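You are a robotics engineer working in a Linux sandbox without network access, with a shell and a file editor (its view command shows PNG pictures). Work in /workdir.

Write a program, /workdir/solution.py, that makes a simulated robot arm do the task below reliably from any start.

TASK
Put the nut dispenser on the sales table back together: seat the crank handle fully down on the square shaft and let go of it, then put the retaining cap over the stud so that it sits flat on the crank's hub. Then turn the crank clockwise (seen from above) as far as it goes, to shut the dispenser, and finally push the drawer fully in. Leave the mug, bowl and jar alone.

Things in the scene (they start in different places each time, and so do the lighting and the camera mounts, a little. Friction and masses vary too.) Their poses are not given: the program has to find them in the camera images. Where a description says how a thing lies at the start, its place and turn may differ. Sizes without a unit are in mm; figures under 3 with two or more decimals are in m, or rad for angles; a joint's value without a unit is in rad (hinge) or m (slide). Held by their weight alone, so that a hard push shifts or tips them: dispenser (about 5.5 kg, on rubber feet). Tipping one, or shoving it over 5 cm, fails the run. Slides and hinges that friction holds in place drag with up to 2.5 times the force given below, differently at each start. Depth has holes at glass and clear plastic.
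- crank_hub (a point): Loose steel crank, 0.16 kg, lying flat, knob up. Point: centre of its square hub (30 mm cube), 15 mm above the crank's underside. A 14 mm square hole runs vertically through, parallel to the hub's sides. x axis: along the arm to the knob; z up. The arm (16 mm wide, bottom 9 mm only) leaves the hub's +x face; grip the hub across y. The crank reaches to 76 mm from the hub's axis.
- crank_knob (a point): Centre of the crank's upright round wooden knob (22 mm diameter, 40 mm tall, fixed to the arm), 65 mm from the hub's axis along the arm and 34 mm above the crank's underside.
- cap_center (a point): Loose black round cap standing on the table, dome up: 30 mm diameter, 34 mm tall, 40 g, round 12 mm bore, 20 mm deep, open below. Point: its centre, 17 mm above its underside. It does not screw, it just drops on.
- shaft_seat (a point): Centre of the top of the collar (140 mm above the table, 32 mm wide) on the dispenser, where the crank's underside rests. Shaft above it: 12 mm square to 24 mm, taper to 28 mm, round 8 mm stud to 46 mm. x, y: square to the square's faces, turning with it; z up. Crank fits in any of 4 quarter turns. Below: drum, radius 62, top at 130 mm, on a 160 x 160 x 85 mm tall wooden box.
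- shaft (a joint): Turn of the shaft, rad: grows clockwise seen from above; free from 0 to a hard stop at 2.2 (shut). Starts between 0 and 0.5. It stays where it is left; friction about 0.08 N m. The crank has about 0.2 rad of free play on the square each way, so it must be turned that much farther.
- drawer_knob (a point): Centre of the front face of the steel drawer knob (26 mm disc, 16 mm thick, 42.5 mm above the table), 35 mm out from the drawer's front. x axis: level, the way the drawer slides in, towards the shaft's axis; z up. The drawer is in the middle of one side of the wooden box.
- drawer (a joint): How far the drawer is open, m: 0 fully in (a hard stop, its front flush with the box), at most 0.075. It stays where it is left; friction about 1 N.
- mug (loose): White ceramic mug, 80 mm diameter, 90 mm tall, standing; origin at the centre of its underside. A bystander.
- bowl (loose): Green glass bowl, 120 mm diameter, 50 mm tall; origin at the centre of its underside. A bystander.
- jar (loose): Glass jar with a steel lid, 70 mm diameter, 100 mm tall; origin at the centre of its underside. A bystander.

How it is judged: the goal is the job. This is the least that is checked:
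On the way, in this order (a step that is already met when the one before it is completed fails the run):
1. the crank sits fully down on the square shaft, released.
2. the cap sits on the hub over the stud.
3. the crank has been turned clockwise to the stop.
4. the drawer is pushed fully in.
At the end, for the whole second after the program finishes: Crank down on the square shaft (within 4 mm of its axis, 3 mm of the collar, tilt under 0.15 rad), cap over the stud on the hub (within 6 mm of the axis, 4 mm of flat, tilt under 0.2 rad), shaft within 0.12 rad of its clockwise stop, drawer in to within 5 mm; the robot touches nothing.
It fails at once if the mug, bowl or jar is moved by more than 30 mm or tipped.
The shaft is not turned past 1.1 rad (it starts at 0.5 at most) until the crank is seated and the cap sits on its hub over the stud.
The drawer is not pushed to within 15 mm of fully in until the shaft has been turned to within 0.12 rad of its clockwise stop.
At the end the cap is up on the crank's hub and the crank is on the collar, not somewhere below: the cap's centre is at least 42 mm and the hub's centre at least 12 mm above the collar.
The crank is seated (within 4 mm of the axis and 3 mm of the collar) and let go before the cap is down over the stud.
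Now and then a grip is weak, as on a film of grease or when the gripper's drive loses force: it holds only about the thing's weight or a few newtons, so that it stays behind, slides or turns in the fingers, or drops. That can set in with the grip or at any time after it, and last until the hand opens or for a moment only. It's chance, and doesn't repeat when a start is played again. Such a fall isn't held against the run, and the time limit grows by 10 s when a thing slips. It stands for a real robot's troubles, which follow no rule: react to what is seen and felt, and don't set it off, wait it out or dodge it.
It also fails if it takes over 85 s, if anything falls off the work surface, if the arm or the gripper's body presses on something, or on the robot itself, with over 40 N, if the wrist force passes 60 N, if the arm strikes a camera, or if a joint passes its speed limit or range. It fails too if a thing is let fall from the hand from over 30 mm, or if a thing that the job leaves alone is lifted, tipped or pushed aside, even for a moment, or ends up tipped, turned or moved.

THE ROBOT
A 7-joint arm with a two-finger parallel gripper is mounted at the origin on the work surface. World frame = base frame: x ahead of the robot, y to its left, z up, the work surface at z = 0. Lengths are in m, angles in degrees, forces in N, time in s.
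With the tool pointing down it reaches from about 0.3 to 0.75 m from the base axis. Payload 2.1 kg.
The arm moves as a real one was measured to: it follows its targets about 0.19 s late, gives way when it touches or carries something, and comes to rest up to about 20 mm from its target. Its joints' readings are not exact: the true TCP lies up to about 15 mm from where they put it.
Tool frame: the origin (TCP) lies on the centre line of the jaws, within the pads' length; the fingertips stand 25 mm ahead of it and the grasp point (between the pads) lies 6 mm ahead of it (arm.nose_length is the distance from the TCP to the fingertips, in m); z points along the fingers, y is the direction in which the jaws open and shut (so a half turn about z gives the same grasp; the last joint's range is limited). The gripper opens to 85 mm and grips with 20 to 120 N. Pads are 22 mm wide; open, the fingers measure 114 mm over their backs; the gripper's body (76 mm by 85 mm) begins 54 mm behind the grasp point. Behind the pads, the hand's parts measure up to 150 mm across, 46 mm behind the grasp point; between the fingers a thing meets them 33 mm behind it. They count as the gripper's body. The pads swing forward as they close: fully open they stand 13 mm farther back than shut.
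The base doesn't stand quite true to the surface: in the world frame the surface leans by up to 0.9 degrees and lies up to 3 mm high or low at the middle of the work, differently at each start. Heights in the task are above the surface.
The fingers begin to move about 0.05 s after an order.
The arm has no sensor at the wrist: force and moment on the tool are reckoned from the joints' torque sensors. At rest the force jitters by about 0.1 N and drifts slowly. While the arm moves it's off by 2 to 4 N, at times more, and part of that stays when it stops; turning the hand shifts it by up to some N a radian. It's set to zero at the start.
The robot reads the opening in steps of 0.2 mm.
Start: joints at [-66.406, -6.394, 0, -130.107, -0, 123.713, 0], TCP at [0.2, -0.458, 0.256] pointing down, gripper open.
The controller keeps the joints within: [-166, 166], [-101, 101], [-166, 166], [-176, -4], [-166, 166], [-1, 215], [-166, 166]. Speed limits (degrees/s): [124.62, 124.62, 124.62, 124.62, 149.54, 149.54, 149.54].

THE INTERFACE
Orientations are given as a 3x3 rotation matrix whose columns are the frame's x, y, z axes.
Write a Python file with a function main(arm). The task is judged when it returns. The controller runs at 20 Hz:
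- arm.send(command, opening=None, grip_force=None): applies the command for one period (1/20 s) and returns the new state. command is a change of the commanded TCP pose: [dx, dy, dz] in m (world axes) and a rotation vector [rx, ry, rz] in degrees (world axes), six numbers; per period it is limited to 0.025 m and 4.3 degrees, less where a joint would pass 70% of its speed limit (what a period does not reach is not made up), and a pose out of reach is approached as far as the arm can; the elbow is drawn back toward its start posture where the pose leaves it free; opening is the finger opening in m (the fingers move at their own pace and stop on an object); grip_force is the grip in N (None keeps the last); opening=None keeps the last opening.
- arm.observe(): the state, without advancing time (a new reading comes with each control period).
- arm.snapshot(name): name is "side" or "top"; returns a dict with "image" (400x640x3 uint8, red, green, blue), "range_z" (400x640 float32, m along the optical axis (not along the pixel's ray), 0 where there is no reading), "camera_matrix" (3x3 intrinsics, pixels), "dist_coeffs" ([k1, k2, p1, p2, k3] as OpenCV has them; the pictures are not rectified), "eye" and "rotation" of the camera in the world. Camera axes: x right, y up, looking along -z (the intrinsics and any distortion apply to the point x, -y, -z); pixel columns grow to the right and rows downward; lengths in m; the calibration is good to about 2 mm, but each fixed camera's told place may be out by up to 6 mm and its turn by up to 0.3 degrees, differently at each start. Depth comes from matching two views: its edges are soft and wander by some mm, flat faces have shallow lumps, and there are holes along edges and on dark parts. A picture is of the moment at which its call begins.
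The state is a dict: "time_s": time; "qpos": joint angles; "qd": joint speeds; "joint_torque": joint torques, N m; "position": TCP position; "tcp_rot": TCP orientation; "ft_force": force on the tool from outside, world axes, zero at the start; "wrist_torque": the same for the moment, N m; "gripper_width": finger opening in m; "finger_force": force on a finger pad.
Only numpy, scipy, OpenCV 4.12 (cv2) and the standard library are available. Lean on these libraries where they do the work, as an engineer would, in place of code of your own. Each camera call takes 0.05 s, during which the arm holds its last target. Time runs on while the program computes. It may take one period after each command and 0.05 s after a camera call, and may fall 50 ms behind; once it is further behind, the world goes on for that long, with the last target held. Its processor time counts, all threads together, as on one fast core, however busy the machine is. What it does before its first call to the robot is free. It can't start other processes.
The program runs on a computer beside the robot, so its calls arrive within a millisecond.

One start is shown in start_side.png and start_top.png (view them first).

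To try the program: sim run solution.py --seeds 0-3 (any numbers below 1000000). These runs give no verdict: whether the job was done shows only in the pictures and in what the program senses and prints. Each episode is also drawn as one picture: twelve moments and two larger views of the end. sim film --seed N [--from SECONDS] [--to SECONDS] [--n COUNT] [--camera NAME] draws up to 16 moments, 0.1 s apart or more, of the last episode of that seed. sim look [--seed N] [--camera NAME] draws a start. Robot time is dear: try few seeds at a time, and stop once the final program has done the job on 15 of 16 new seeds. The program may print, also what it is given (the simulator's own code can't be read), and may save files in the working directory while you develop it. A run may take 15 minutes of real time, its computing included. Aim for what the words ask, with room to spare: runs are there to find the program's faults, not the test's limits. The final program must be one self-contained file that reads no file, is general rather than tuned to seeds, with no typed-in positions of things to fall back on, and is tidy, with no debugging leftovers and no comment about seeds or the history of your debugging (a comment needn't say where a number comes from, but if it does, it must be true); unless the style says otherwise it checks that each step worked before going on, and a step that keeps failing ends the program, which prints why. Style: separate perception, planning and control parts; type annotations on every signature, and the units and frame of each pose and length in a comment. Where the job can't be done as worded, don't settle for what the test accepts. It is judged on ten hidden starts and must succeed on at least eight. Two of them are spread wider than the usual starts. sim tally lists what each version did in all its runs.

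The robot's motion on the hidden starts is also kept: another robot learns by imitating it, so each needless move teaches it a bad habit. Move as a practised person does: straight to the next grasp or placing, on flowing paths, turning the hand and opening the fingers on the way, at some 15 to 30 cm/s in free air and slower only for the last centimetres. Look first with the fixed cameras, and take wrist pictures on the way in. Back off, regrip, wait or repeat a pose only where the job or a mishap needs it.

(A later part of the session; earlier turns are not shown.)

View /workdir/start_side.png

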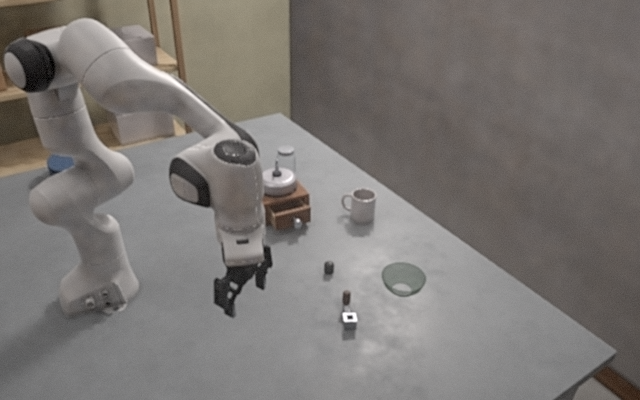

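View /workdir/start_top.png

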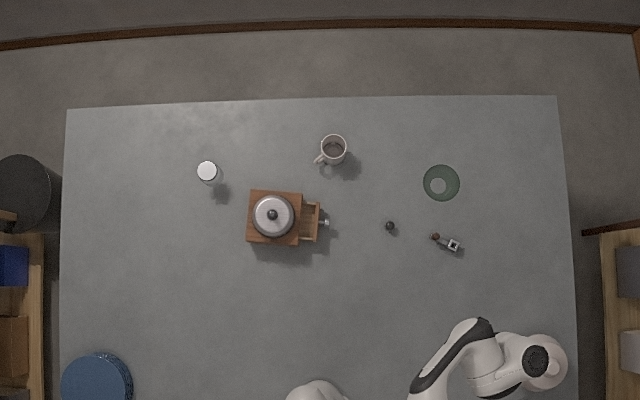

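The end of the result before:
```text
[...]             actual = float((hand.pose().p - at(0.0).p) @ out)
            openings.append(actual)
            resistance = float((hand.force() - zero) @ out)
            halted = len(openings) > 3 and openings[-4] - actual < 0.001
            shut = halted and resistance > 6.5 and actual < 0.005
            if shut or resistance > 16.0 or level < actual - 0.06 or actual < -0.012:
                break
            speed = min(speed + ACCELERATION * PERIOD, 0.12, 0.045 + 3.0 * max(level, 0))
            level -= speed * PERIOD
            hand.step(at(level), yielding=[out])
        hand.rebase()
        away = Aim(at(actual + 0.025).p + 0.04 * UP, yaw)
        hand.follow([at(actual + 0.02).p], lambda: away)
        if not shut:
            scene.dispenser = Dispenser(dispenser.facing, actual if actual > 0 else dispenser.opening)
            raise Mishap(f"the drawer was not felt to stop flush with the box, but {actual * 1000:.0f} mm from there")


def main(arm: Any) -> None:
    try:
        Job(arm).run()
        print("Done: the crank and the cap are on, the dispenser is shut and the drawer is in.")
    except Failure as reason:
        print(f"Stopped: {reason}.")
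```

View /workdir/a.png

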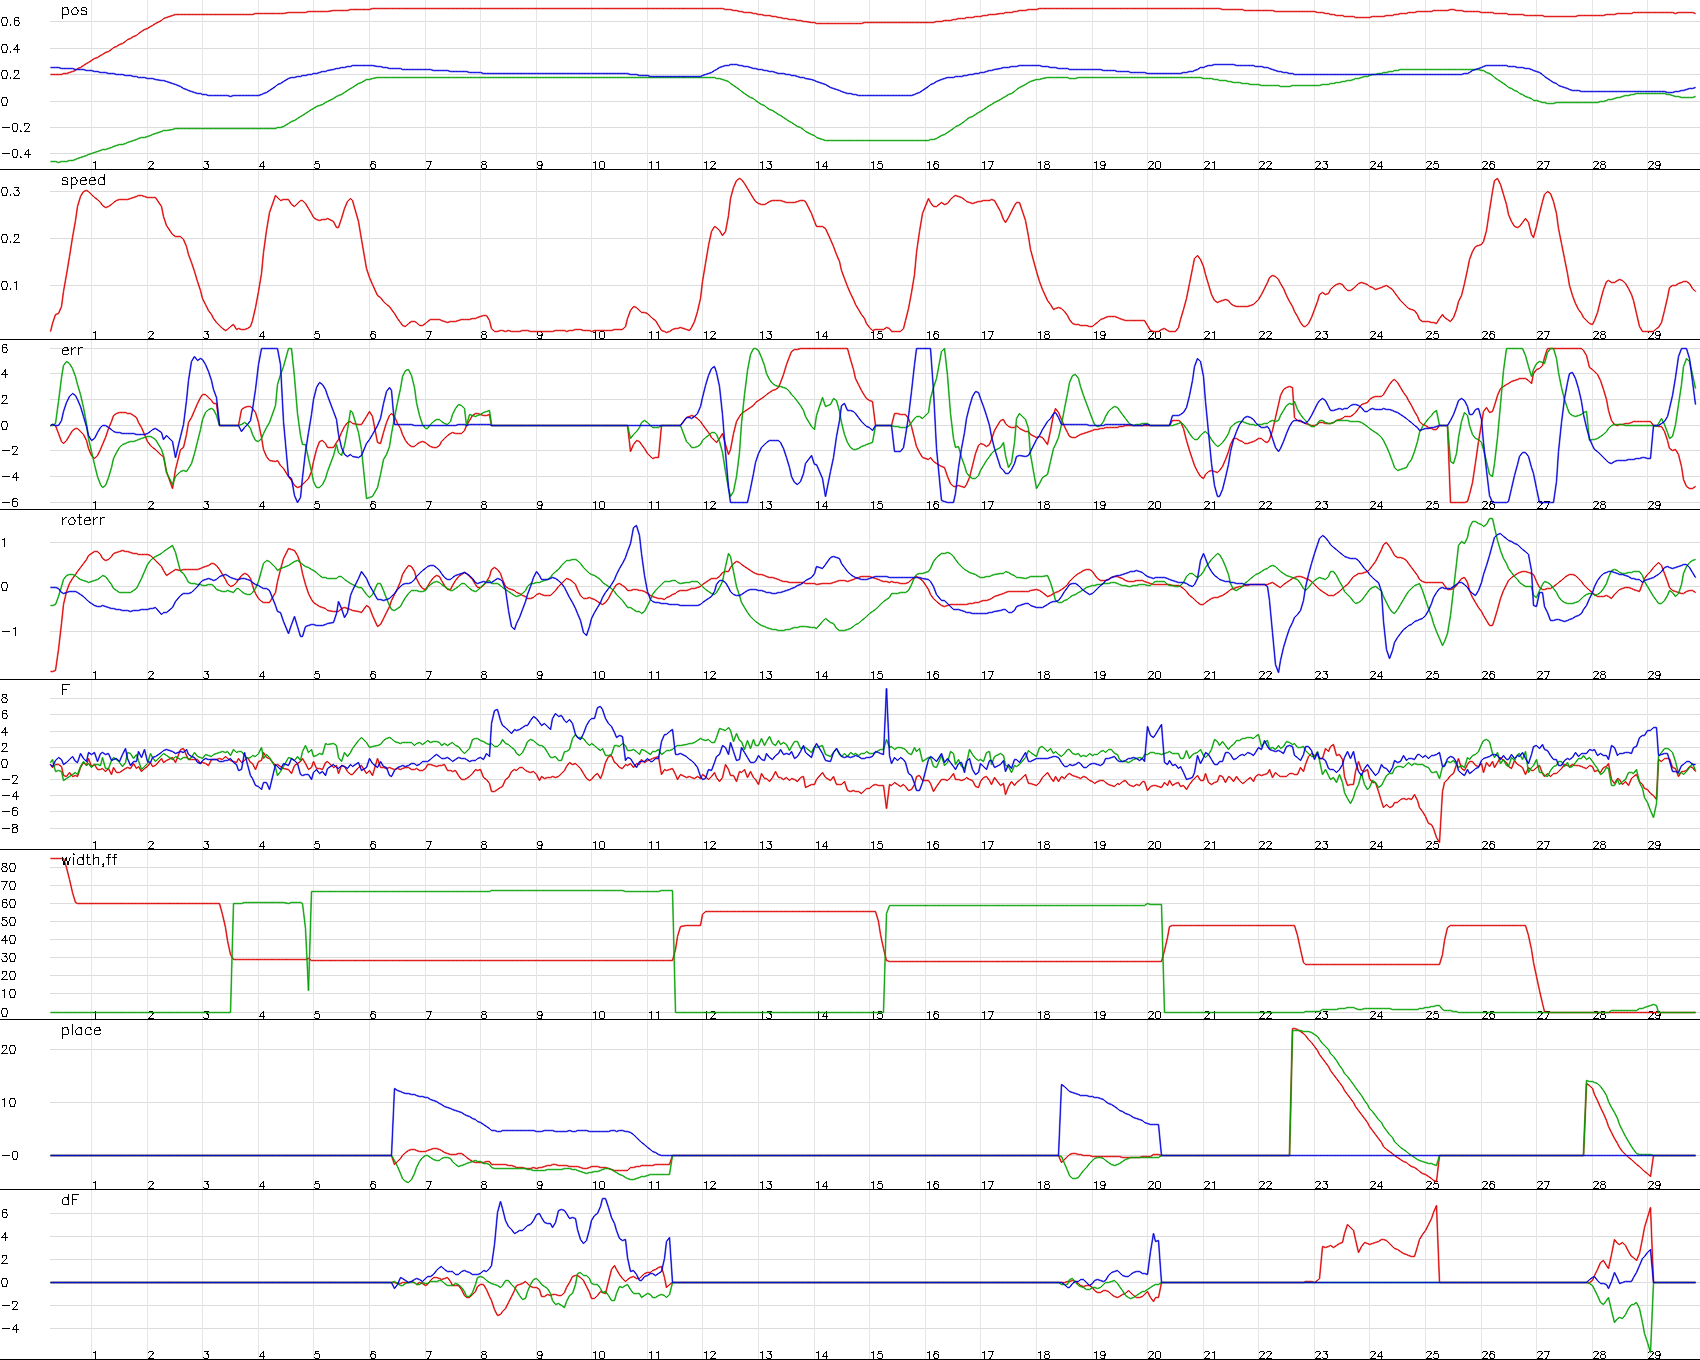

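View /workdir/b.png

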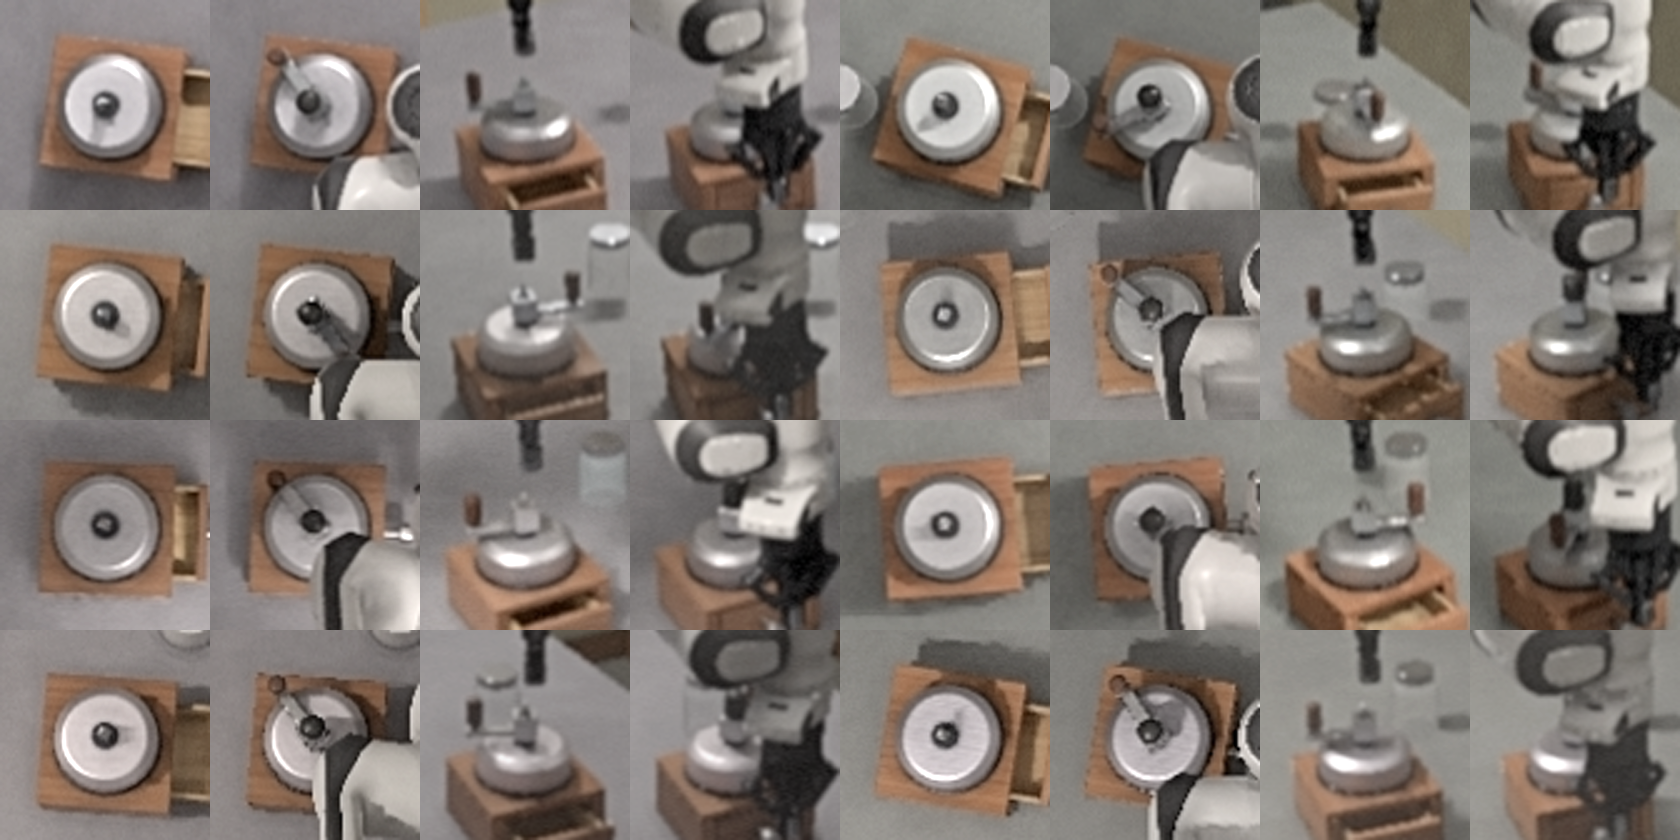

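```bash
cd /workdir && ls && python3 build.py && wc -l solution.py && awk 'length>120{print FILENAME": "FNR": "length}' solution.py; cat solution.py | sed -n 1,620p
```

```text
a.png
b.png
build.py
c.png
d.png
data
dev.py
devoff.py
devrun.py
ed.py
ex1.py
grab.py
m_side.png
m_top.png
order.txt
pics
plant.py
show.py
solution.py
src
start_side.png
start_top.png
t1.py
t10.py
t11.py
t12.py
t13.py
t14.py
t15.py
t16.py
t17.py
t18.py
t19.py
t2.py
t20.py
t21.py
t22.py
t3.py
t4.py
t5.py
t6.py
t7.py
t8.py
t9.py
u.py
v.py
1604 solution.py
solution.py: 127: 121
solution.py: 592: 122
solution.py: 875: 126
solution.py: 1422: 132
solution.py: 1480: 123
"""Reassemble the nut dispenser: seat the crank, cap it, turn it shut, push the drawer in.

Conventions: lengths in m, angles in rad, forces in N, times in s. "World" is the robot's base
frame. A yaw is counter-clockwise from world x, seen from above. A height is above the table.
Pixels are (column, row).

The joint readings and the cameras' told poses are each off by more than the parts' clearances.
So the program keeps one least-squares estimate of those errors and of where the parts are, and
feeds it pictures of its own hand as it moves. Touch finishes each step.
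"""
from __future__ import annotations

from dataclasses import dataclass
from functools import cached_property
from typing import Any, Callable, Iterable, Sequence

import cv2
import numpy as np
from scipy import ndimage
from scipy.spatial.transform import Rotation

Array = np.ndarray
cv2.setNumThreads(1)

# ==================================================================================================
# Geometry of the parts and the robot (m, rad)
# ==================================================================================================

HUB_SIZE = 0.030
HOLE_SIZE = 0.014
KNOB_REACH, KNOB_RADIUS, KNOB_TOP = 0.065, 0.011, 0.054  # crank frame
CAP_RADIUS, CAP_HEIGHT = 0.015, 0.034
COLLAR_RADIUS, COLLAR_HEIGHT, DRUM_HEIGHT = 0.016, 0.140, 0.130
SQUARE_TOP, STUD_TOP = 0.028, 0.046  # above the collar; the square includes its taper
BOX_HALF, BOX_HEIGHT = 0.080, 0.085
DRAWER_HALF, DRAWER_TOP, DRAWER_TRAVEL = 0.060, 0.075, 0.075
PULL_OUT, PULL_HEIGHT = 0.035, 0.0425  # face of the drawer's knob: from the drawer front; height
BOWL_HEIGHT = 0.050
SHAFT_START, SHAFT_STOP, CRANK_PLAY = 0.25, 2.2, 0.2  # clockwise; the start is the middle of its range

FLANGE_LENGTH, TOOL_LENGTH = 0.107, 0.2554  # from the origin of link 7 to the flange and to the TCP
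NOSE = 0.025  # TCP to the shut fingertips
PAD_HALF_WIDTH, PAD_THICKNESS = 0.011, 0.008
SPEED_LIMITS = np.radians([124.62] * 4 + [149.54] * 3)  # of the joints, rad/s
EASY_REACH = 0.75  # from the base's axis, with the tool pointing down
WRIST_LIMIT = np.radians(158.0)  # usable range of the last joint, each way
# True joint angles less their readings, as calibrated from pictures of this arm; refined in every run.
JOINT_OFFSETS = np.radians([0.0, 0.03, 0.38, -0.44, 1.07, -0.71, -0.3])
# Modified Denavit-Hartenberg rows of the arm: a, d, alpha.
DH = ((0.0, 0.333, 0.0), (0.0, 0.0, -np.pi / 2), (0.0, 0.316, np.pi / 2), (0.0825, 0.0, np.pi / 2),
      (-0.0825, 0.384, -np.pi / 2), (0.0, 0.0, np.pi / 2), (0.088, 0.0, np.pi / 2))


class Failure(Exception):
    """A step could not be done; the message says why."""


@dataclass(frozen=True)
class Pose:
    """A frame in its parent frame (the world unless said otherwise): origin in m, axes as columns."""
    p: Array
    R: Array

    def apply(self, points: Array) -> Array:
        """Points of this frame in the parent frame, m."""
        return np.asarray(points) @ self.R.T + self.p

    def local(self, points: Array) -> Array:
        """Points of the parent frame in this frame, m."""
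        return (np.asarray(points) - self.p) @ self.R


def vec(*values: float) -> Array:
    return np.array(values, float)


def wrap(angle: float) -> float:
    return (angle + np.pi) % (2 * np.pi) - np.pi


def heading(yaw: float) -> Array:
    """Level unit vector at a yaw."""
    return vec(np.cos(yaw), np.sin(yaw), 0.0)


def yaw_of(direction: Array) -> float:
    return float(np.arctan2(direction[1], direction[0]))


def rotation(rotvec: Array) -> Array:
    return cv2.Rodrigues(np.asarray(rotvec, float))[0]


def rotvec(matrix: Array) -> Array:
    return Rotation.from_matrix(matrix).as_rotvec()


def link_frames(q: Array) -> list[Pose]:
    """World frames of the seven links at joint angles q (rad); each z axis is a joint's axis."""
    frames, p, R = [], np.zeros(3), np.eye(3)
    for (a, d, alpha), angle in zip(DH, q):
        ca, sa, c, s = np.cos(alpha), np.sin(alpha), np.cos(angle), np.sin(angle)
        p = p + R @ (a, -sa * d, ca * d)
        R = R @ np.array([[c, -s, 0.0], [s * ca, c * ca, -sa], [s * sa, c * sa, ca]])
        frames.append(Pose(p, R))
    return frames


def jacobian(links: Sequence[Pose], reach: float) -> Array:
    """World velocity (m/s) and spin (rad/s), per joint speed, of the point `reach` (m) along the last joint's axis."""
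    axes, origins = np.array([link.R[:, 2] for link in links]), np.array([link.p for link in links])
    return np.c_[np.cross(axes, origins[6] + reach * axes[6] - origins), axes].T


def cuboid(x: tuple[float, float], y: tuple[float, float], z: tuple[float, float]) -> Array:
    """Corners of a box given by its extents, m."""
    return np.array([(i, j, k) for i in x for j in y for k in z])


def lathe(profile: Iterable[tuple[float, float]], x: float = 0.0) -> Array:
    """Points on a round body with an axis along z through (x, 0); profile is (radius, z) pairs, m."""
    a = np.linspace(0, 2 * np.pi, 24, endpoint=False)
    return np.vstack([np.c_[x + r * np.cos(a), r * np.sin(a), np.full(a.size, z)] for r, z in profile])


# Convex outlines, each in its part's frame: origin in the middle of the underside, z up.
CAP_SHAPE = lathe([(0.0145, 0.0), (0.0145, 0.021), (0.0135, 0.026), (0.011, 0.030), (0.007, 0.033), (0.002, CAP_HEIGHT)])
KNOB_SHAPE = lathe([(0.006, 0.0147), (KNOB_RADIUS, 0.0187), (KNOB_RADIUS, 0.0497), (0.007, 0.0527)], KNOB_REACH)
HOLE_SHAPE = cuboid((-HOLE_SIZE / 2, HOLE_SIZE / 2), (-HOLE_SIZE / 2, HOLE_SIZE / 2), (HUB_SIZE, HUB_SIZE))
COLLAR_SHAPE = lathe([(COLLAR_RADIUS, DRUM_HEIGHT), (COLLAR_RADIUS, COLLAR_HEIGHT)])
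HUB_SHAPE = cuboid((-HUB_SIZE / 2, HUB_SIZE / 2), (-HUB_SIZE / 2, HUB_SIZE / 2), (0.0, HUB_SIZE))
HUB_RING = lathe([(0.0115, HUB_SIZE)])[::2]  # on the hub's top, around the hole
GRIP_MIDDLE = vec(0.0, 0.0, 0.019)  # where the pads press on the hub, crank frame
# The dark, slanting cover on top of the wrist, in the frame of link 6.
WRIST_DISC = (lathe([(0.0334, 0.0), (0.020, 0.005)]) @ np.array([[1, -0.25, 0], [0, 0, 1], [0, 1, 0]])
              + (0.0886, 0.0718, 0.0005))


def gripper_shapes(width: float) -> list[Array]:
    """Convex pieces of the gripper as it looks in pictures at a finger opening (m); tool frame, m."""
    swing = np.arccos((width / 2 - 0.0057) / 0.0575) - np.arctan2(0.044, 0.037)
    turn = np.array([[np.cos(swing), np.sin(swing)], [-np.sin(swing), np.cos(swing)]])
    inner_root, outer_root = vec(0.0132, -0.0767), vec(0.0306, -0.0827)  # (y, z) of the linkage's pivots
    inner_end = inner_root + vec(0.037, 0.044) @ turn
    elbow = outer_root + vec(0.0317, 0.0006) @ turn
    outer_end = inner_end + (0.018, -0.006)
    tip = inner_end[1] + 0.0445

    def bar(a: Array, b: Array, radius: float, half_x: float) -> Array:
        ring = lathe([(radius, 0.0)])[::3, :2]
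        return np.array([(x, *yz) for x in (-half_x, half_x) for yz in np.vstack([a + ring, b + ring])])

    finger = [cuboid((-0.0095, 0.0095), (width / 2 + 0.0015, width / 2 + 0.0045), (tip - 0.0375, tip)),
              bar(inner_root, inner_end, 0.0042, 0.013), bar(outer_root, elbow, 0.0055, 0.003),
              bar(elbow, outer_end, 0.0048, 0.011), bar(outer_end, inner_end, 0.0045, 0.0055),
              bar(inner_end, vec(width / 2 + 0.007, tip - 0.011), 0.0047, 0.005)]
    body = [lathe([(0.036, -0.148), (0.036, -0.105)]),
            np.vstack([cuboid((-0.0163, 0.0163), (-0.030, 0.030), (-0.120, -0.072)),
                       cuboid((-0.008, 0.008), (-0.018, 0.018), (-0.049, -0.049))])]
    return [piece - (0, 0, 0.0007) for piece in body + finger + [piece * (1, -1, 1) for piece in finger]]


def arm_shapes(links: Sequence[Pose]) -> list[Array]:
    """Generous convex outlines (world, m) of the parts of the arm that can hide things."""
    handle = cuboid((0.0, 0.100), (-0.036, 0.036), (0.055, 0.113)) @ rotation(vec(0, 0, np.pi / 4)).T
    return [links[6].apply(lathe([(0.047, -0.085), (0.047, 0.109)])), links[6].apply(handle),
            links[5].apply(np.vstack([lathe([(0.048, -0.045), (0.048, 0.060)]),
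                                      cuboid((0.06, 0.088), (-0.045, 0.06), (-0.04, 0.045))])),
            links[4].apply(np.vstack([lathe([(0.06, -0.39), (0.06, 0.04)]),
                                      cuboid((-0.05, 0.05), (0.0, 0.13), (-0.10, 0.05))])),
            np.vstack([link.p + cuboid(*[(-0.075, 0.075)] * 3) for link in links[2:4]]),
            np.vstack([link.p + cuboid(*[(-0.075, 0.075)] * 3) for link in links[1:3]])]


# ==================================================================================================
# Perception: cameras and outline matching
# ==================================================================================================

GOOD_MATCH = 0.65  # least score of match_outline that counts as seeing a thing
KNOB_REDNESS = 0.04  # least redness of the crank's knob


@dataclass(frozen=True)
class Camera:
    """A camera whose pose has z along the view and y down the picture."""
    pose: Pose
    matrix: Array
    distortion: Array

    def project(self, points: Array) -> Array:
        """Pixels of world points (m)."""
        local = self.pose.local(points)
        n = local[..., :2] / local[..., 2:]
        k1, k2, p1, p2, k3 = self.distortion
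        x, y = n[..., 0], n[..., 1]
        r2 = x * x + y * y
        n = n * (1 + r2 * (k1 + r2 * (k2 + r2 * k3)))[..., None] + np.stack(
            [2 * p1 * x * y + p2 * (r2 + 2 * x * x), p1 * (r2 + 2 * y * y) + 2 * p2 * x * y], -1)
        return n * np.diag(self.matrix)[:2] + self.matrix[:2, 2]

    def rays(self, pixels: Array) -> Array:
        """Rays through pixels in the camera's frame, scaled to unit depth."""
        n = cv2.undistortPoints(np.asarray(pixels, float).reshape(-1, 1, 2), self.matrix, self.distortion)
        return np.c_[n[:, 0], np.ones(len(n))]

    def on_plane(self, pixels: Array, plane: Pose, height: float) -> Array:
        """World points (m) where pixels' rays are a given height above a plane."""
        rays = self.rays(pixels) @ self.pose.R.T
        return self.pose.p + rays * ((height - plane.local(self.pose.p)[2]) / (rays @ plane.R[:, 2]))[:, None]


@dataclass(frozen=True)
class View:
    """One picture, with the robot's readings at that moment."""
    name: str
    told: Camera
    colour: Array  # float32 red, green, blue
    depth: Array  # m along the optical axis, 0 in holes
    q: Array  # joint readings, rad
    width: float  # finger opening, m

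    @staticmethod
    def of(name: str, shot: dict[str, Any], state: dict[str, Any]) -> View:
        pose = Pose(np.asarray(shot["eye"], float), np.asarray(shot["rotation"]) * (1, -1, -1))
        camera = Camera(pose, np.asarray(shot["camera_matrix"], float), np.asarray(shot["dist_coeffs"], float))
        return View(name, camera, shot["image"].astype(np.float32), shot["range_z"],
                    np.radians(state["qpos"]), min(float(state["gripper_width"]), 0.085))

    @cached_property
    def brightness(self) -> Array:
        """Mean of green and blue, in which brown wood is dark as well as black."""
        return (self.colour[..., 1] + self.colour[..., 2]) / 2

    @cached_property
    def brown_dark(self) -> Array:
        """Brightness with brown made darker still; most of all from the side, where the knob's top shines."""
        weight = 14.0 if self.name == "side" else 2.5
        return (self.brightness - weight * (self.colour[..., 0] - self.colour[..., 1])) / (1 + weight / 4)

    @cached_property
    def redness(self) -> Array:
        """How much redder than the picture's usual grey each pixel is; wood is about 0.2."""
        red, green = self.colour[..., 0], self.colour[..., 1]
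        ratio = (red - green) / (red + green + 10)
        return ratio - np.median(ratio[::8, ::8])


def silhouette(outlines: Sequence[Array], corner: Array, size: Array) -> Array:
    """Coverage (0 to 1) of the pixels of a window by the convex hulls of pixel sets."""
    fine = 6
    canvas = np.zeros((size[1] * fine, size[0] * fine), np.uint8)
    for points in outlines:
        scaled = np.round(((points - corner + 0.5) * fine - 0.5) * 16).astype(np.int32)
        cv2.fillConvexPoly(canvas, cv2.convexHull(scaled), 255, cv2.LINE_8, 4)
    return cv2.resize(canvas, (int(size[0]), int(size[1])), interpolation=cv2.INTER_AREA).astype(np.float32) / 255


def gradient(image: Array) -> Array:
    return np.dstack([cv2.Scharr(image, cv2.CV_32F, 1, 0), cv2.Scharr(image, cv2.CV_32F, 0, 1)]) / 32


def match_outline(image: Array, outlines: Sequence[Array], search: int, hidden: Sequence[Array] = (),
                  noise: float = 2.5) -> tuple[Array, float]:
    """Find a dark silhouette within `search` pixels of where `outlines` put it.

    Edges under the `hidden` outlines don't count, and edges weaker than `noise` (image units per
    pixel) count little. Returns the shift in pixels and a score that is near 1 for a perfect match,
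    or NaN if most of the silhouette is hidden.
    """
    points = np.vstack(outlines)
    shift, score = np.zeros(2), 0.0
    for reach in (search, 1, 1):
        corner = np.floor(points.min(0) + shift).astype(int) - 3
        size = np.ceil(np.ptp(points, axis=0)).astype(int) + 8
        model = gradient(cv2.GaussianBlur(-silhouette(outlines, corner - shift, size), (0, 0), 0.6))
        if len(hidden):
            cover = cv2.dilate(silhouette(hidden, corner - shift, size), np.ones((3, 3)))
            whole = np.linalg.norm(model, axis=2).sum()
            model *= (1 - cover)[..., None]
            if np.linalg.norm(model, axis=2).sum() < 0.4 * whole:
                return shift, np.nan
        span = size + 2 * (reach + 1)
        window = cv2.getRectSubPix(image, tuple(span.tolist()), tuple((corner + (size - 1) / 2).tolist()))
        edges = gradient(window)
        edges /= np.sqrt(cv2.GaussianBlur((edges ** 2).sum(2), (0, 0), 2.0) + noise ** 2)[..., None]
        scores = cv2.matchTemplate(edges, model, cv2.TM_CCORR) / max(np.linalg.norm(model, axis=2).sum(), 1.0)
        row, col = np.add(np.unravel_index(scores[1:-1, 1:-1].argmax(), (2 * reach + 1,) * 2), 1)
        score = float(scores[row, col])
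        for axis, (at, (a, b, c)) in enumerate(((col, scores[row, col - 1:col + 2]),
                                                (row, scores[row - 1:row + 2, col]))):
            shift[axis] += at - reach - 1 + np.clip((c - a) / (2 * max(2 * b - a - c, 1e-6)), -1, 1)
    return shift, score


# ==================================================================================================
< truncated lines 348-430 >
...     return match_outline(view.brown_dark if brown else view.brightness, [camera.project(s) for s in shapes], search,
                             [camera.project(s) for s in hidden])

    def sight(self, view: View, anchor: Callable[[Array], Array], shapes: Sequence[Array], search: int,
              sigma: Array | float, hidden: Sequence[Array] = (), brown: bool = False) -> bool:
        """Match dark `shapes` (world points, m) in a view and update on it; they move with the world
        point anchor(x). `search` and `sigma` are in pixels. Returns whether they were seen."""
        shift, score = self.match(view, shapes, search, hidden, brown)
        seen = self.camera(view).project(anchor(self.x)) + shift
        ok = score >= GOOD_MATCH and self.update(lambda x: self.camera(view, x).project(anchor(x)) - seen, sigma)
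        return ok

    def see_table(self, view: View) -> None:
        """Update on the plane that the depth picture shows within the arm's reach."""
        camera = self.camera(view)
        rows, cols = np.mgrid[0:view.depth.shape[0]:4, 0:view.depth.shape[1]:4].reshape(2, -1)
        points = camera.pose.apply(camera.rays(np.c_[cols, rows]) * view.depth[rows, cols][:, None])
        points = points[(np.abs(points - (0.5, 0, 0)) < (0.3, 0.55, 0.03)).all(1)]
        design, inliers = np.c_[np.ones(len(points)), points[:, :2]], np.ones(len(points), bool)
        for _ in range(5):
            plane = np.linalg.lstsq(design[inliers], points[inliers, 2], rcond=None)[0]
            off = points[:, 2] - design @ plane
            inliers = np.abs(off) < 2.5 * off[inliers].std()
        marks = camera.pose.local([(x, y, plane @ (1, x, y)) for x in (0.35, 0.65) for y in (-0.3, 0.3)])
        scale = self.CAMERAS[view.name].stop - 1
        self.update(lambda x: self.table(x).local(self.camera(view, x).pose.apply(marks * (1 + x[scale])))[:, 2],
                    0.0008, gate=np.inf)

    def see_hand(self, view: View, hidden: Sequence[Array] = ()) -> bool:
        """Update on the wrist's disc (top view) or on the gripper's silhouette (side view)."""
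        if view.name == "top":
            middle = WRIST_DISC.mean(0)
            return self.sight(view, lambda x: self.links(view.q, x)[5].apply(middle),
                              [self.links(view.q)[5].apply(WRIST_DISC)], 12, 0.3)
        tool = self.tool(view.q)
        return self.sight(view, lambda x: self.tool(view.q, x).apply(vec(0, 0, -0.04)),
                          [tool.apply(s) for s in gripper_shapes(view.width)], 12, vec(0.25, 0.35),
                          [*arm_shapes(self.links(view.q))[:2], *hidden])

    def robot_shapes(self, view: View) -> list[Array]:
        """Outlines (world, m) of the arm and the gripper at the moment of a view."""
        tool = self.tool(view.q)
        return arm_shapes(self.links(view.q)) + [tool.apply(s) for s in gripper_shapes(view.width)]

    def see_standing(self, view: View, part: slice, shape: Array, search: int, sigma: Array | float,
                     hidden: Sequence[Array] = ()) -> bool:
        """Update on a dark `shape` (part frame, m) of a part that stands on the table."""
        middle = shape.mean(0)
        return self.sight(view, lambda x: self.standing(part, x).apply(middle), [self.standing(part).apply(shape)],
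                          search, sigma, [*self.robot_shapes(view), *hidden], shape is KNOB_SHAPE)

    def see_held_knob(self, view: View, flip: float, search: int) -> bool:
        """Update on the knob of the crank in the hand."""
        middle = KNOB_SHAPE.mean(0)
        return self.sight(view, lambda x: self.held(view.q, flip, x).apply(middle),
                          [self.held(view.q, flip).apply(KNOB_SHAPE)], search,
                          vec(0.3, 1.0) if view.name == "side" else 0.35, self.robot_shapes(view), brown=True)

    def see_held_cap(self, side: View, search: int) -> bool:
        """Update on the lower half of the cap in the hand, which shows around the near finger from end-on."""
        held = self.held(side.q, 1.0)
        if abs(wrap(2 * (yaw_of(held.R[:, 1]) - yaw_of(held.p - side.told.pose.p)))) > np.radians(25.0):
            return False
        top = held.apply(lathe([(0.019, 0.034), (0.019, 0.050)]))
        return self.sight(side, lambda x: self.held(side.q, 1.0, x).p, [held.apply(CAP_SHAPE)], search,
                          vec(0.5, 0.7), [top])


# ==================================================================================================
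# Perception: finding the things on the table
# ==================================================================================================

@dataclass(frozen=True)
class Dispenser:
    facing: float  # yaw of the direction in which the drawer comes out
    opening: float  # of the drawer, m

    def covers(self, offsets: Array, ahead: float) -> Array:
        """Which x, y offsets (m) from the shaft lie on the box, or up to `ahead` (m) before the drawer's front."""
        local = offsets @ rotation(vec(0, 0, self.facing))[:2, :2]
        along, across = local[..., 0], np.abs(local[..., 1])
        return (((np.abs(along) < BOX_HALF + 0.012) & (across < BOX_HALF + 0.012))
                | ((along > 0) & (along < BOX_HALF + self.opening + 0.012) & (across < DRAWER_HALF + 0.015))
                | ((along > 0) & (along < BOX_HALF + self.opening + ahead) & (across < 0.026)))


@dataclass(frozen=True)
class Fallen:
    """A part that lies on its side."""
    grip: Array  # middle of its round piece, table frame, m
    up_yaw: float  # of the direction that ought to point up


class Survey:
    """The top view read as a map of the table. Points are in the table frame, m."""

    def __init__(self, view: View, estimate: Estimate) -> None:
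        self.view, self.camera, self.table = view, estimate.camera(view), estimate.table()
        self.bright, self.red, self.level = view.brightness, view.redness, np.log(view.brightness + 5)
        shape = view.depth.shape
        rows, cols = np.mgrid[0:shape[0]:8, 0:shape[1]:8] + 3.5
        coarse = self.camera.rays(np.c_[cols.ravel(), rows.ravel()]) @ self.camera.pose.R.T @ self.table.R
        rays = cv2.resize(coarse.reshape(*rows.shape, 3).astype(np.float32), shape[::-1])
        eye = self.table.local(self.camera.pose.p).astype(np.float32)
        valid = (view.depth > 0).astype(np.float32)
        depth = cv2.GaussianBlur(view.depth, (0, 0), 1.2) / np.maximum(cv2.GaussianBlur(valid, (0, 0), 1.2), 1e-3)
        self.glass = cv2.morphologyEx(1 - valid, cv2.MORPH_OPEN, np.ones((4, 4))) > 0
        depth = np.where(self.glass, (BOWL_HEIGHT - eye[2]) / rays[..., 2], depth)
        self.points = eye + rays * depth[..., None]
        self.height = self.points[..., 2]
        reach = np.hypot(self.points[..., 0], self.points[..., 1])
        self.in_reach = (reach > 0.22) & (reach < 0.9) & (self.points[..., 0] > 0.1) & (self.height > -0.02)

    def pixels(self, points: Array) -> Array:
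        return self.camera.project(self.table.apply(points))

    def sample(self, image: Array, points: Array) -> Array:
        """Values of an image where points appear."""
        pixels = self.pixels(points)
        return ndimage.map_coordinates(image, [pixels[..., 1], pixels[..., 0]], order=1, mode="nearest")

    def locate(self, pixel: Array, height: float) -> Array:
        return self.table.local(self.camera.on_plane(pixel, self.table, height)[0])

    def find_shaft(self) -> Array:
        """x, y of the middle of the drum: the largest flat patch at its height with wood around it."""
        level = ((np.abs(self.height - DRUM_HEIGHT) < 0.018) & self.in_reach).astype(np.uint8)
        labels, count = ndimage.label(cv2.morphologyEx(level, cv2.MORPH_OPEN, np.ones((5, 5))))
        around = lathe([(0.073, BOX_HEIGHT)])
        best, best_score = None, 0.0
        for label in range(1, count + 1):
            patch = self.points[labels == label]
            middle = vec(*patch.mean(0)[:2], 0)
            score = len(patch) * np.mean(self.sample(self.red, middle + around) > 0.06)
            if score > best_score:
                best, best_score = middle[:2], score
        if best_score < 200:
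            raise Failure("the dispenser is not to be seen")
        return best

    def find_dispenser(self, shaft: Array) -> Dispenser:
        """Fit the wooden box and its drawer about the shaft's x, y."""
        foot = vec(*shaft, 0)
        side = np.linspace(-0.07, 0.07, 15)
        yaws = np.radians(np.arange(0, 360, 1.0))
        turns = Rotation.from_euler("z", yaws[:, None]).as_matrix()

        def strip(image: Array, out: float, across: Array, height: float) -> Array:
            line = np.c_[np.full(across.size, out), across, np.full(across.size, height)]
            return self.sample(image, foot + line @ turns.transpose(0, 2, 1)).mean(1)

        wood = np.clip(self.red, 0, 0.12)
        edge = strip(wood, BOX_HALF - 0.004, side, BOX_HEIGHT) - strip(wood, BOX_HALF + 0.004, side, BOX_HEIGHT)
        square = ndimage.gaussian_filter1d(edge.reshape(4, 90).sum(0), 1.5, mode="wrap").argmax()
        drawer = strip(wood, BOX_HALF + 0.016, side * 0.6, DRAWER_TOP)[square::90].argmax()
        facing = wrap(yaws[square + 90 * drawer])
        return Dispenser(facing, self.drawer_opening(shaft, facing))

    def drawer_opening(self, shaft: Array, facing: float) -> float:
        """How far (m) the wood reaches beyond the box on the drawer's side."""
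        out = np.arange(-0.012, DRAWER_TRAVEL + 0.02, 0.001)
        across = vec(-0.045, -0.035, -0.025, 0.025, 0.035, 0.045)
        points = (vec(*shaft, DRAWER_TOP) + (BOX_HALF + out)[:, None, None] * heading(facing)
                  + across[:, None] * heading(facing + np.pi / 2))
        wood = np.median(self.sample(self.red, points), axis=1) > 0.07
        return float(out[wood].max()) if wood.any() else 0.0

    def spots(self, strength: Array, least: float, shaft: Array, dispenser: Dispenser) -> list[Array]:
        """Pixels where `strength` peaks over `least` clear of tall things, the strongest first."""
        tallest = cv2.dilate(self.height, np.ones((5, 5)))
        at_edge = cv2.erode(self.height, np.ones((15, 15))) < -0.03
        peaks = np.argwhere((strength == cv2.dilate(strength, np.ones((5, 5)))) & (strength > least) & self.in_reach
                            & ~at_edge & (tallest < 0.068))
        peaks = peaks[~dispenser.covers(self.points[tuple(peaks.T)][:, :2] - shaft, 0.012)]
        return [vec(col, row) for row, col in sorted(peaks, key=lambda peak: -strength[tuple(peak)])]

    def brown_spots(self, shaft: Array, dispenser: Dispenser) -> list[Array]:
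        return self.spots(cv2.GaussianBlur(self.red, (0, 0), 2.0), KNOB_REDNESS / 3, shaft, dispenser)[:5]

    def shade(self, centres: Array) -> Array:
        """How much darker (log ratio) than their surroundings the rings of a hub's top around points are."""
        around = np.median(self.sample(self.level, centres[..., None, :] + lathe([(0.032, 0.0)])), axis=-1)
        return around - np.median(self.sample(self.level, centres[..., None, :] + HUB_RING), axis=-1)

    def find_crank(self, spots: Sequence[Array]) -> Array | None:
        """Hub x, y and yaw of the crank lying flat: a dark hole in a pale ring near a brown spot."""
        yaws = np.radians(np.arange(0, 360, 2.0))
        arms = np.array([heading(yaw) for yaw in yaws])
        best, best_score = None, 0.35
        for pixel in spots:
            for reach in KNOB_REACH + vec(-0.005, -0.0025, 0, 0.0025, 0.005):
                hubs = self.locate(pixel, 0.045) * (1, 1, 0) - reach * arms
                rings = hubs[:, None] + HUB_RING
                hole = np.median(self.sample(self.level, hubs[:, None] + HUB_RING * (0.3, 0.3, 1)), axis=1)
                score = self.sample(self.level, rings).min(1) - hole
                score -= 2 * np.maximum(self.shade(hubs) - 0.15, 0)
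                score *= self.sample(self.height, rings).mean(1) < 0.045
                if score.max() > best_score:
                    best, best_score = vec(*hubs[score.argmax(), :2], wrap(yaws[score.argmax()])), score.max()
        return best

    def find_fallen_crank(self, spots: Sequence[Array]) -> Fallen | None:
        """The crank on its side: a long, low brown patch, with the hub's block off to one side of its root."""
        for pixel in spots:
            col, row = pixel.astype(int)
            labels, _ = ndimage.label(cv2.GaussianBlur(self.red, (0, 0), 0.8) > 0.5 * self.red[row, col])
            patch = self.camera.on_plane(np.argwhere(labels == labels[row, col])[:, ::-1], self.table, 0.014)
            if not 30 < len(patch) < 200:
                continue
            patch = self.table.local(patch)
            knob = patch.mean(0) * (1, 1, 0)
            along = yaw_of(np.linalg.eigh(np.cov(patch[:, :2].T))[1][:, 1])
            options = [(yaw, knob - 0.020 * heading(yaw) + KNOB_REACH * heading(yaw + side))
                       for yaw in (along, along + np.pi) for side in (np.pi / 2, -np.pi / 2)]
            rises = [min(self.sample(self.height, hub + HUB_RING).mean(), HUB_SIZE) - 0.05 * max(self.shade(hub) - 0.3, 0)
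                     for _, hub in options]
            if max(rises) > 0.014:
                return Fallen(knob + (0, 0, 0.013), wrap(options[int(np.argmax(rises))][0]))
        return None

    def cap_candidates(self, shaft: Array, dispenser: Dispenser) -> list[tuple[float, Array]]:
        """Scores and places of the dark, colourless spots that stand alone and have the cap's outline."""
        matt = cv2.morphologyEx(self.level, cv2.MORPH_OPEN, np.ones((5, 5)))  # without highlights
        contrast = cv2.GaussianBlur(matt, (0, 0), 7.0) - cv2.GaussianBlur(matt, (0, 0), 2.0)
        found = []
        for pixel in self.spots(contrast, 0.12, shaft, dispenser)[:16]:
            place = self.locate(pixel, 0.020) * (1, 1, 0)
            shift, score = match_outline(self.bright, [self.pixels(place + CAP_SHAPE)], 3, noise=12.0)
            place = self.locate(self.pixels(place + (0, 0, 0.020)) + shift, 0.020) * (1, 1, 0)
            if (abs(self.sample(self.red, place + HUB_RING * (0.6, 0.6, 1)).mean()) < 0.035
                    and abs(np.median(self.sample(self.height, place + lathe([(0.035, 0.0)])))) < 0.015):
                found.append((score + min(float(self.shade(place)), 0.8), place))
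        return found

    def obstacles(self) -> Array:
        """Points on whatever stands on the table; glass is taken to be as tall as the bowl."""
        return self.points[self.in_reach & (self.height > 0.015) & (self.height < 0.125)]


# ==================================================================================================
# Perception: what the job needs to know
# ==================================================================================================
```

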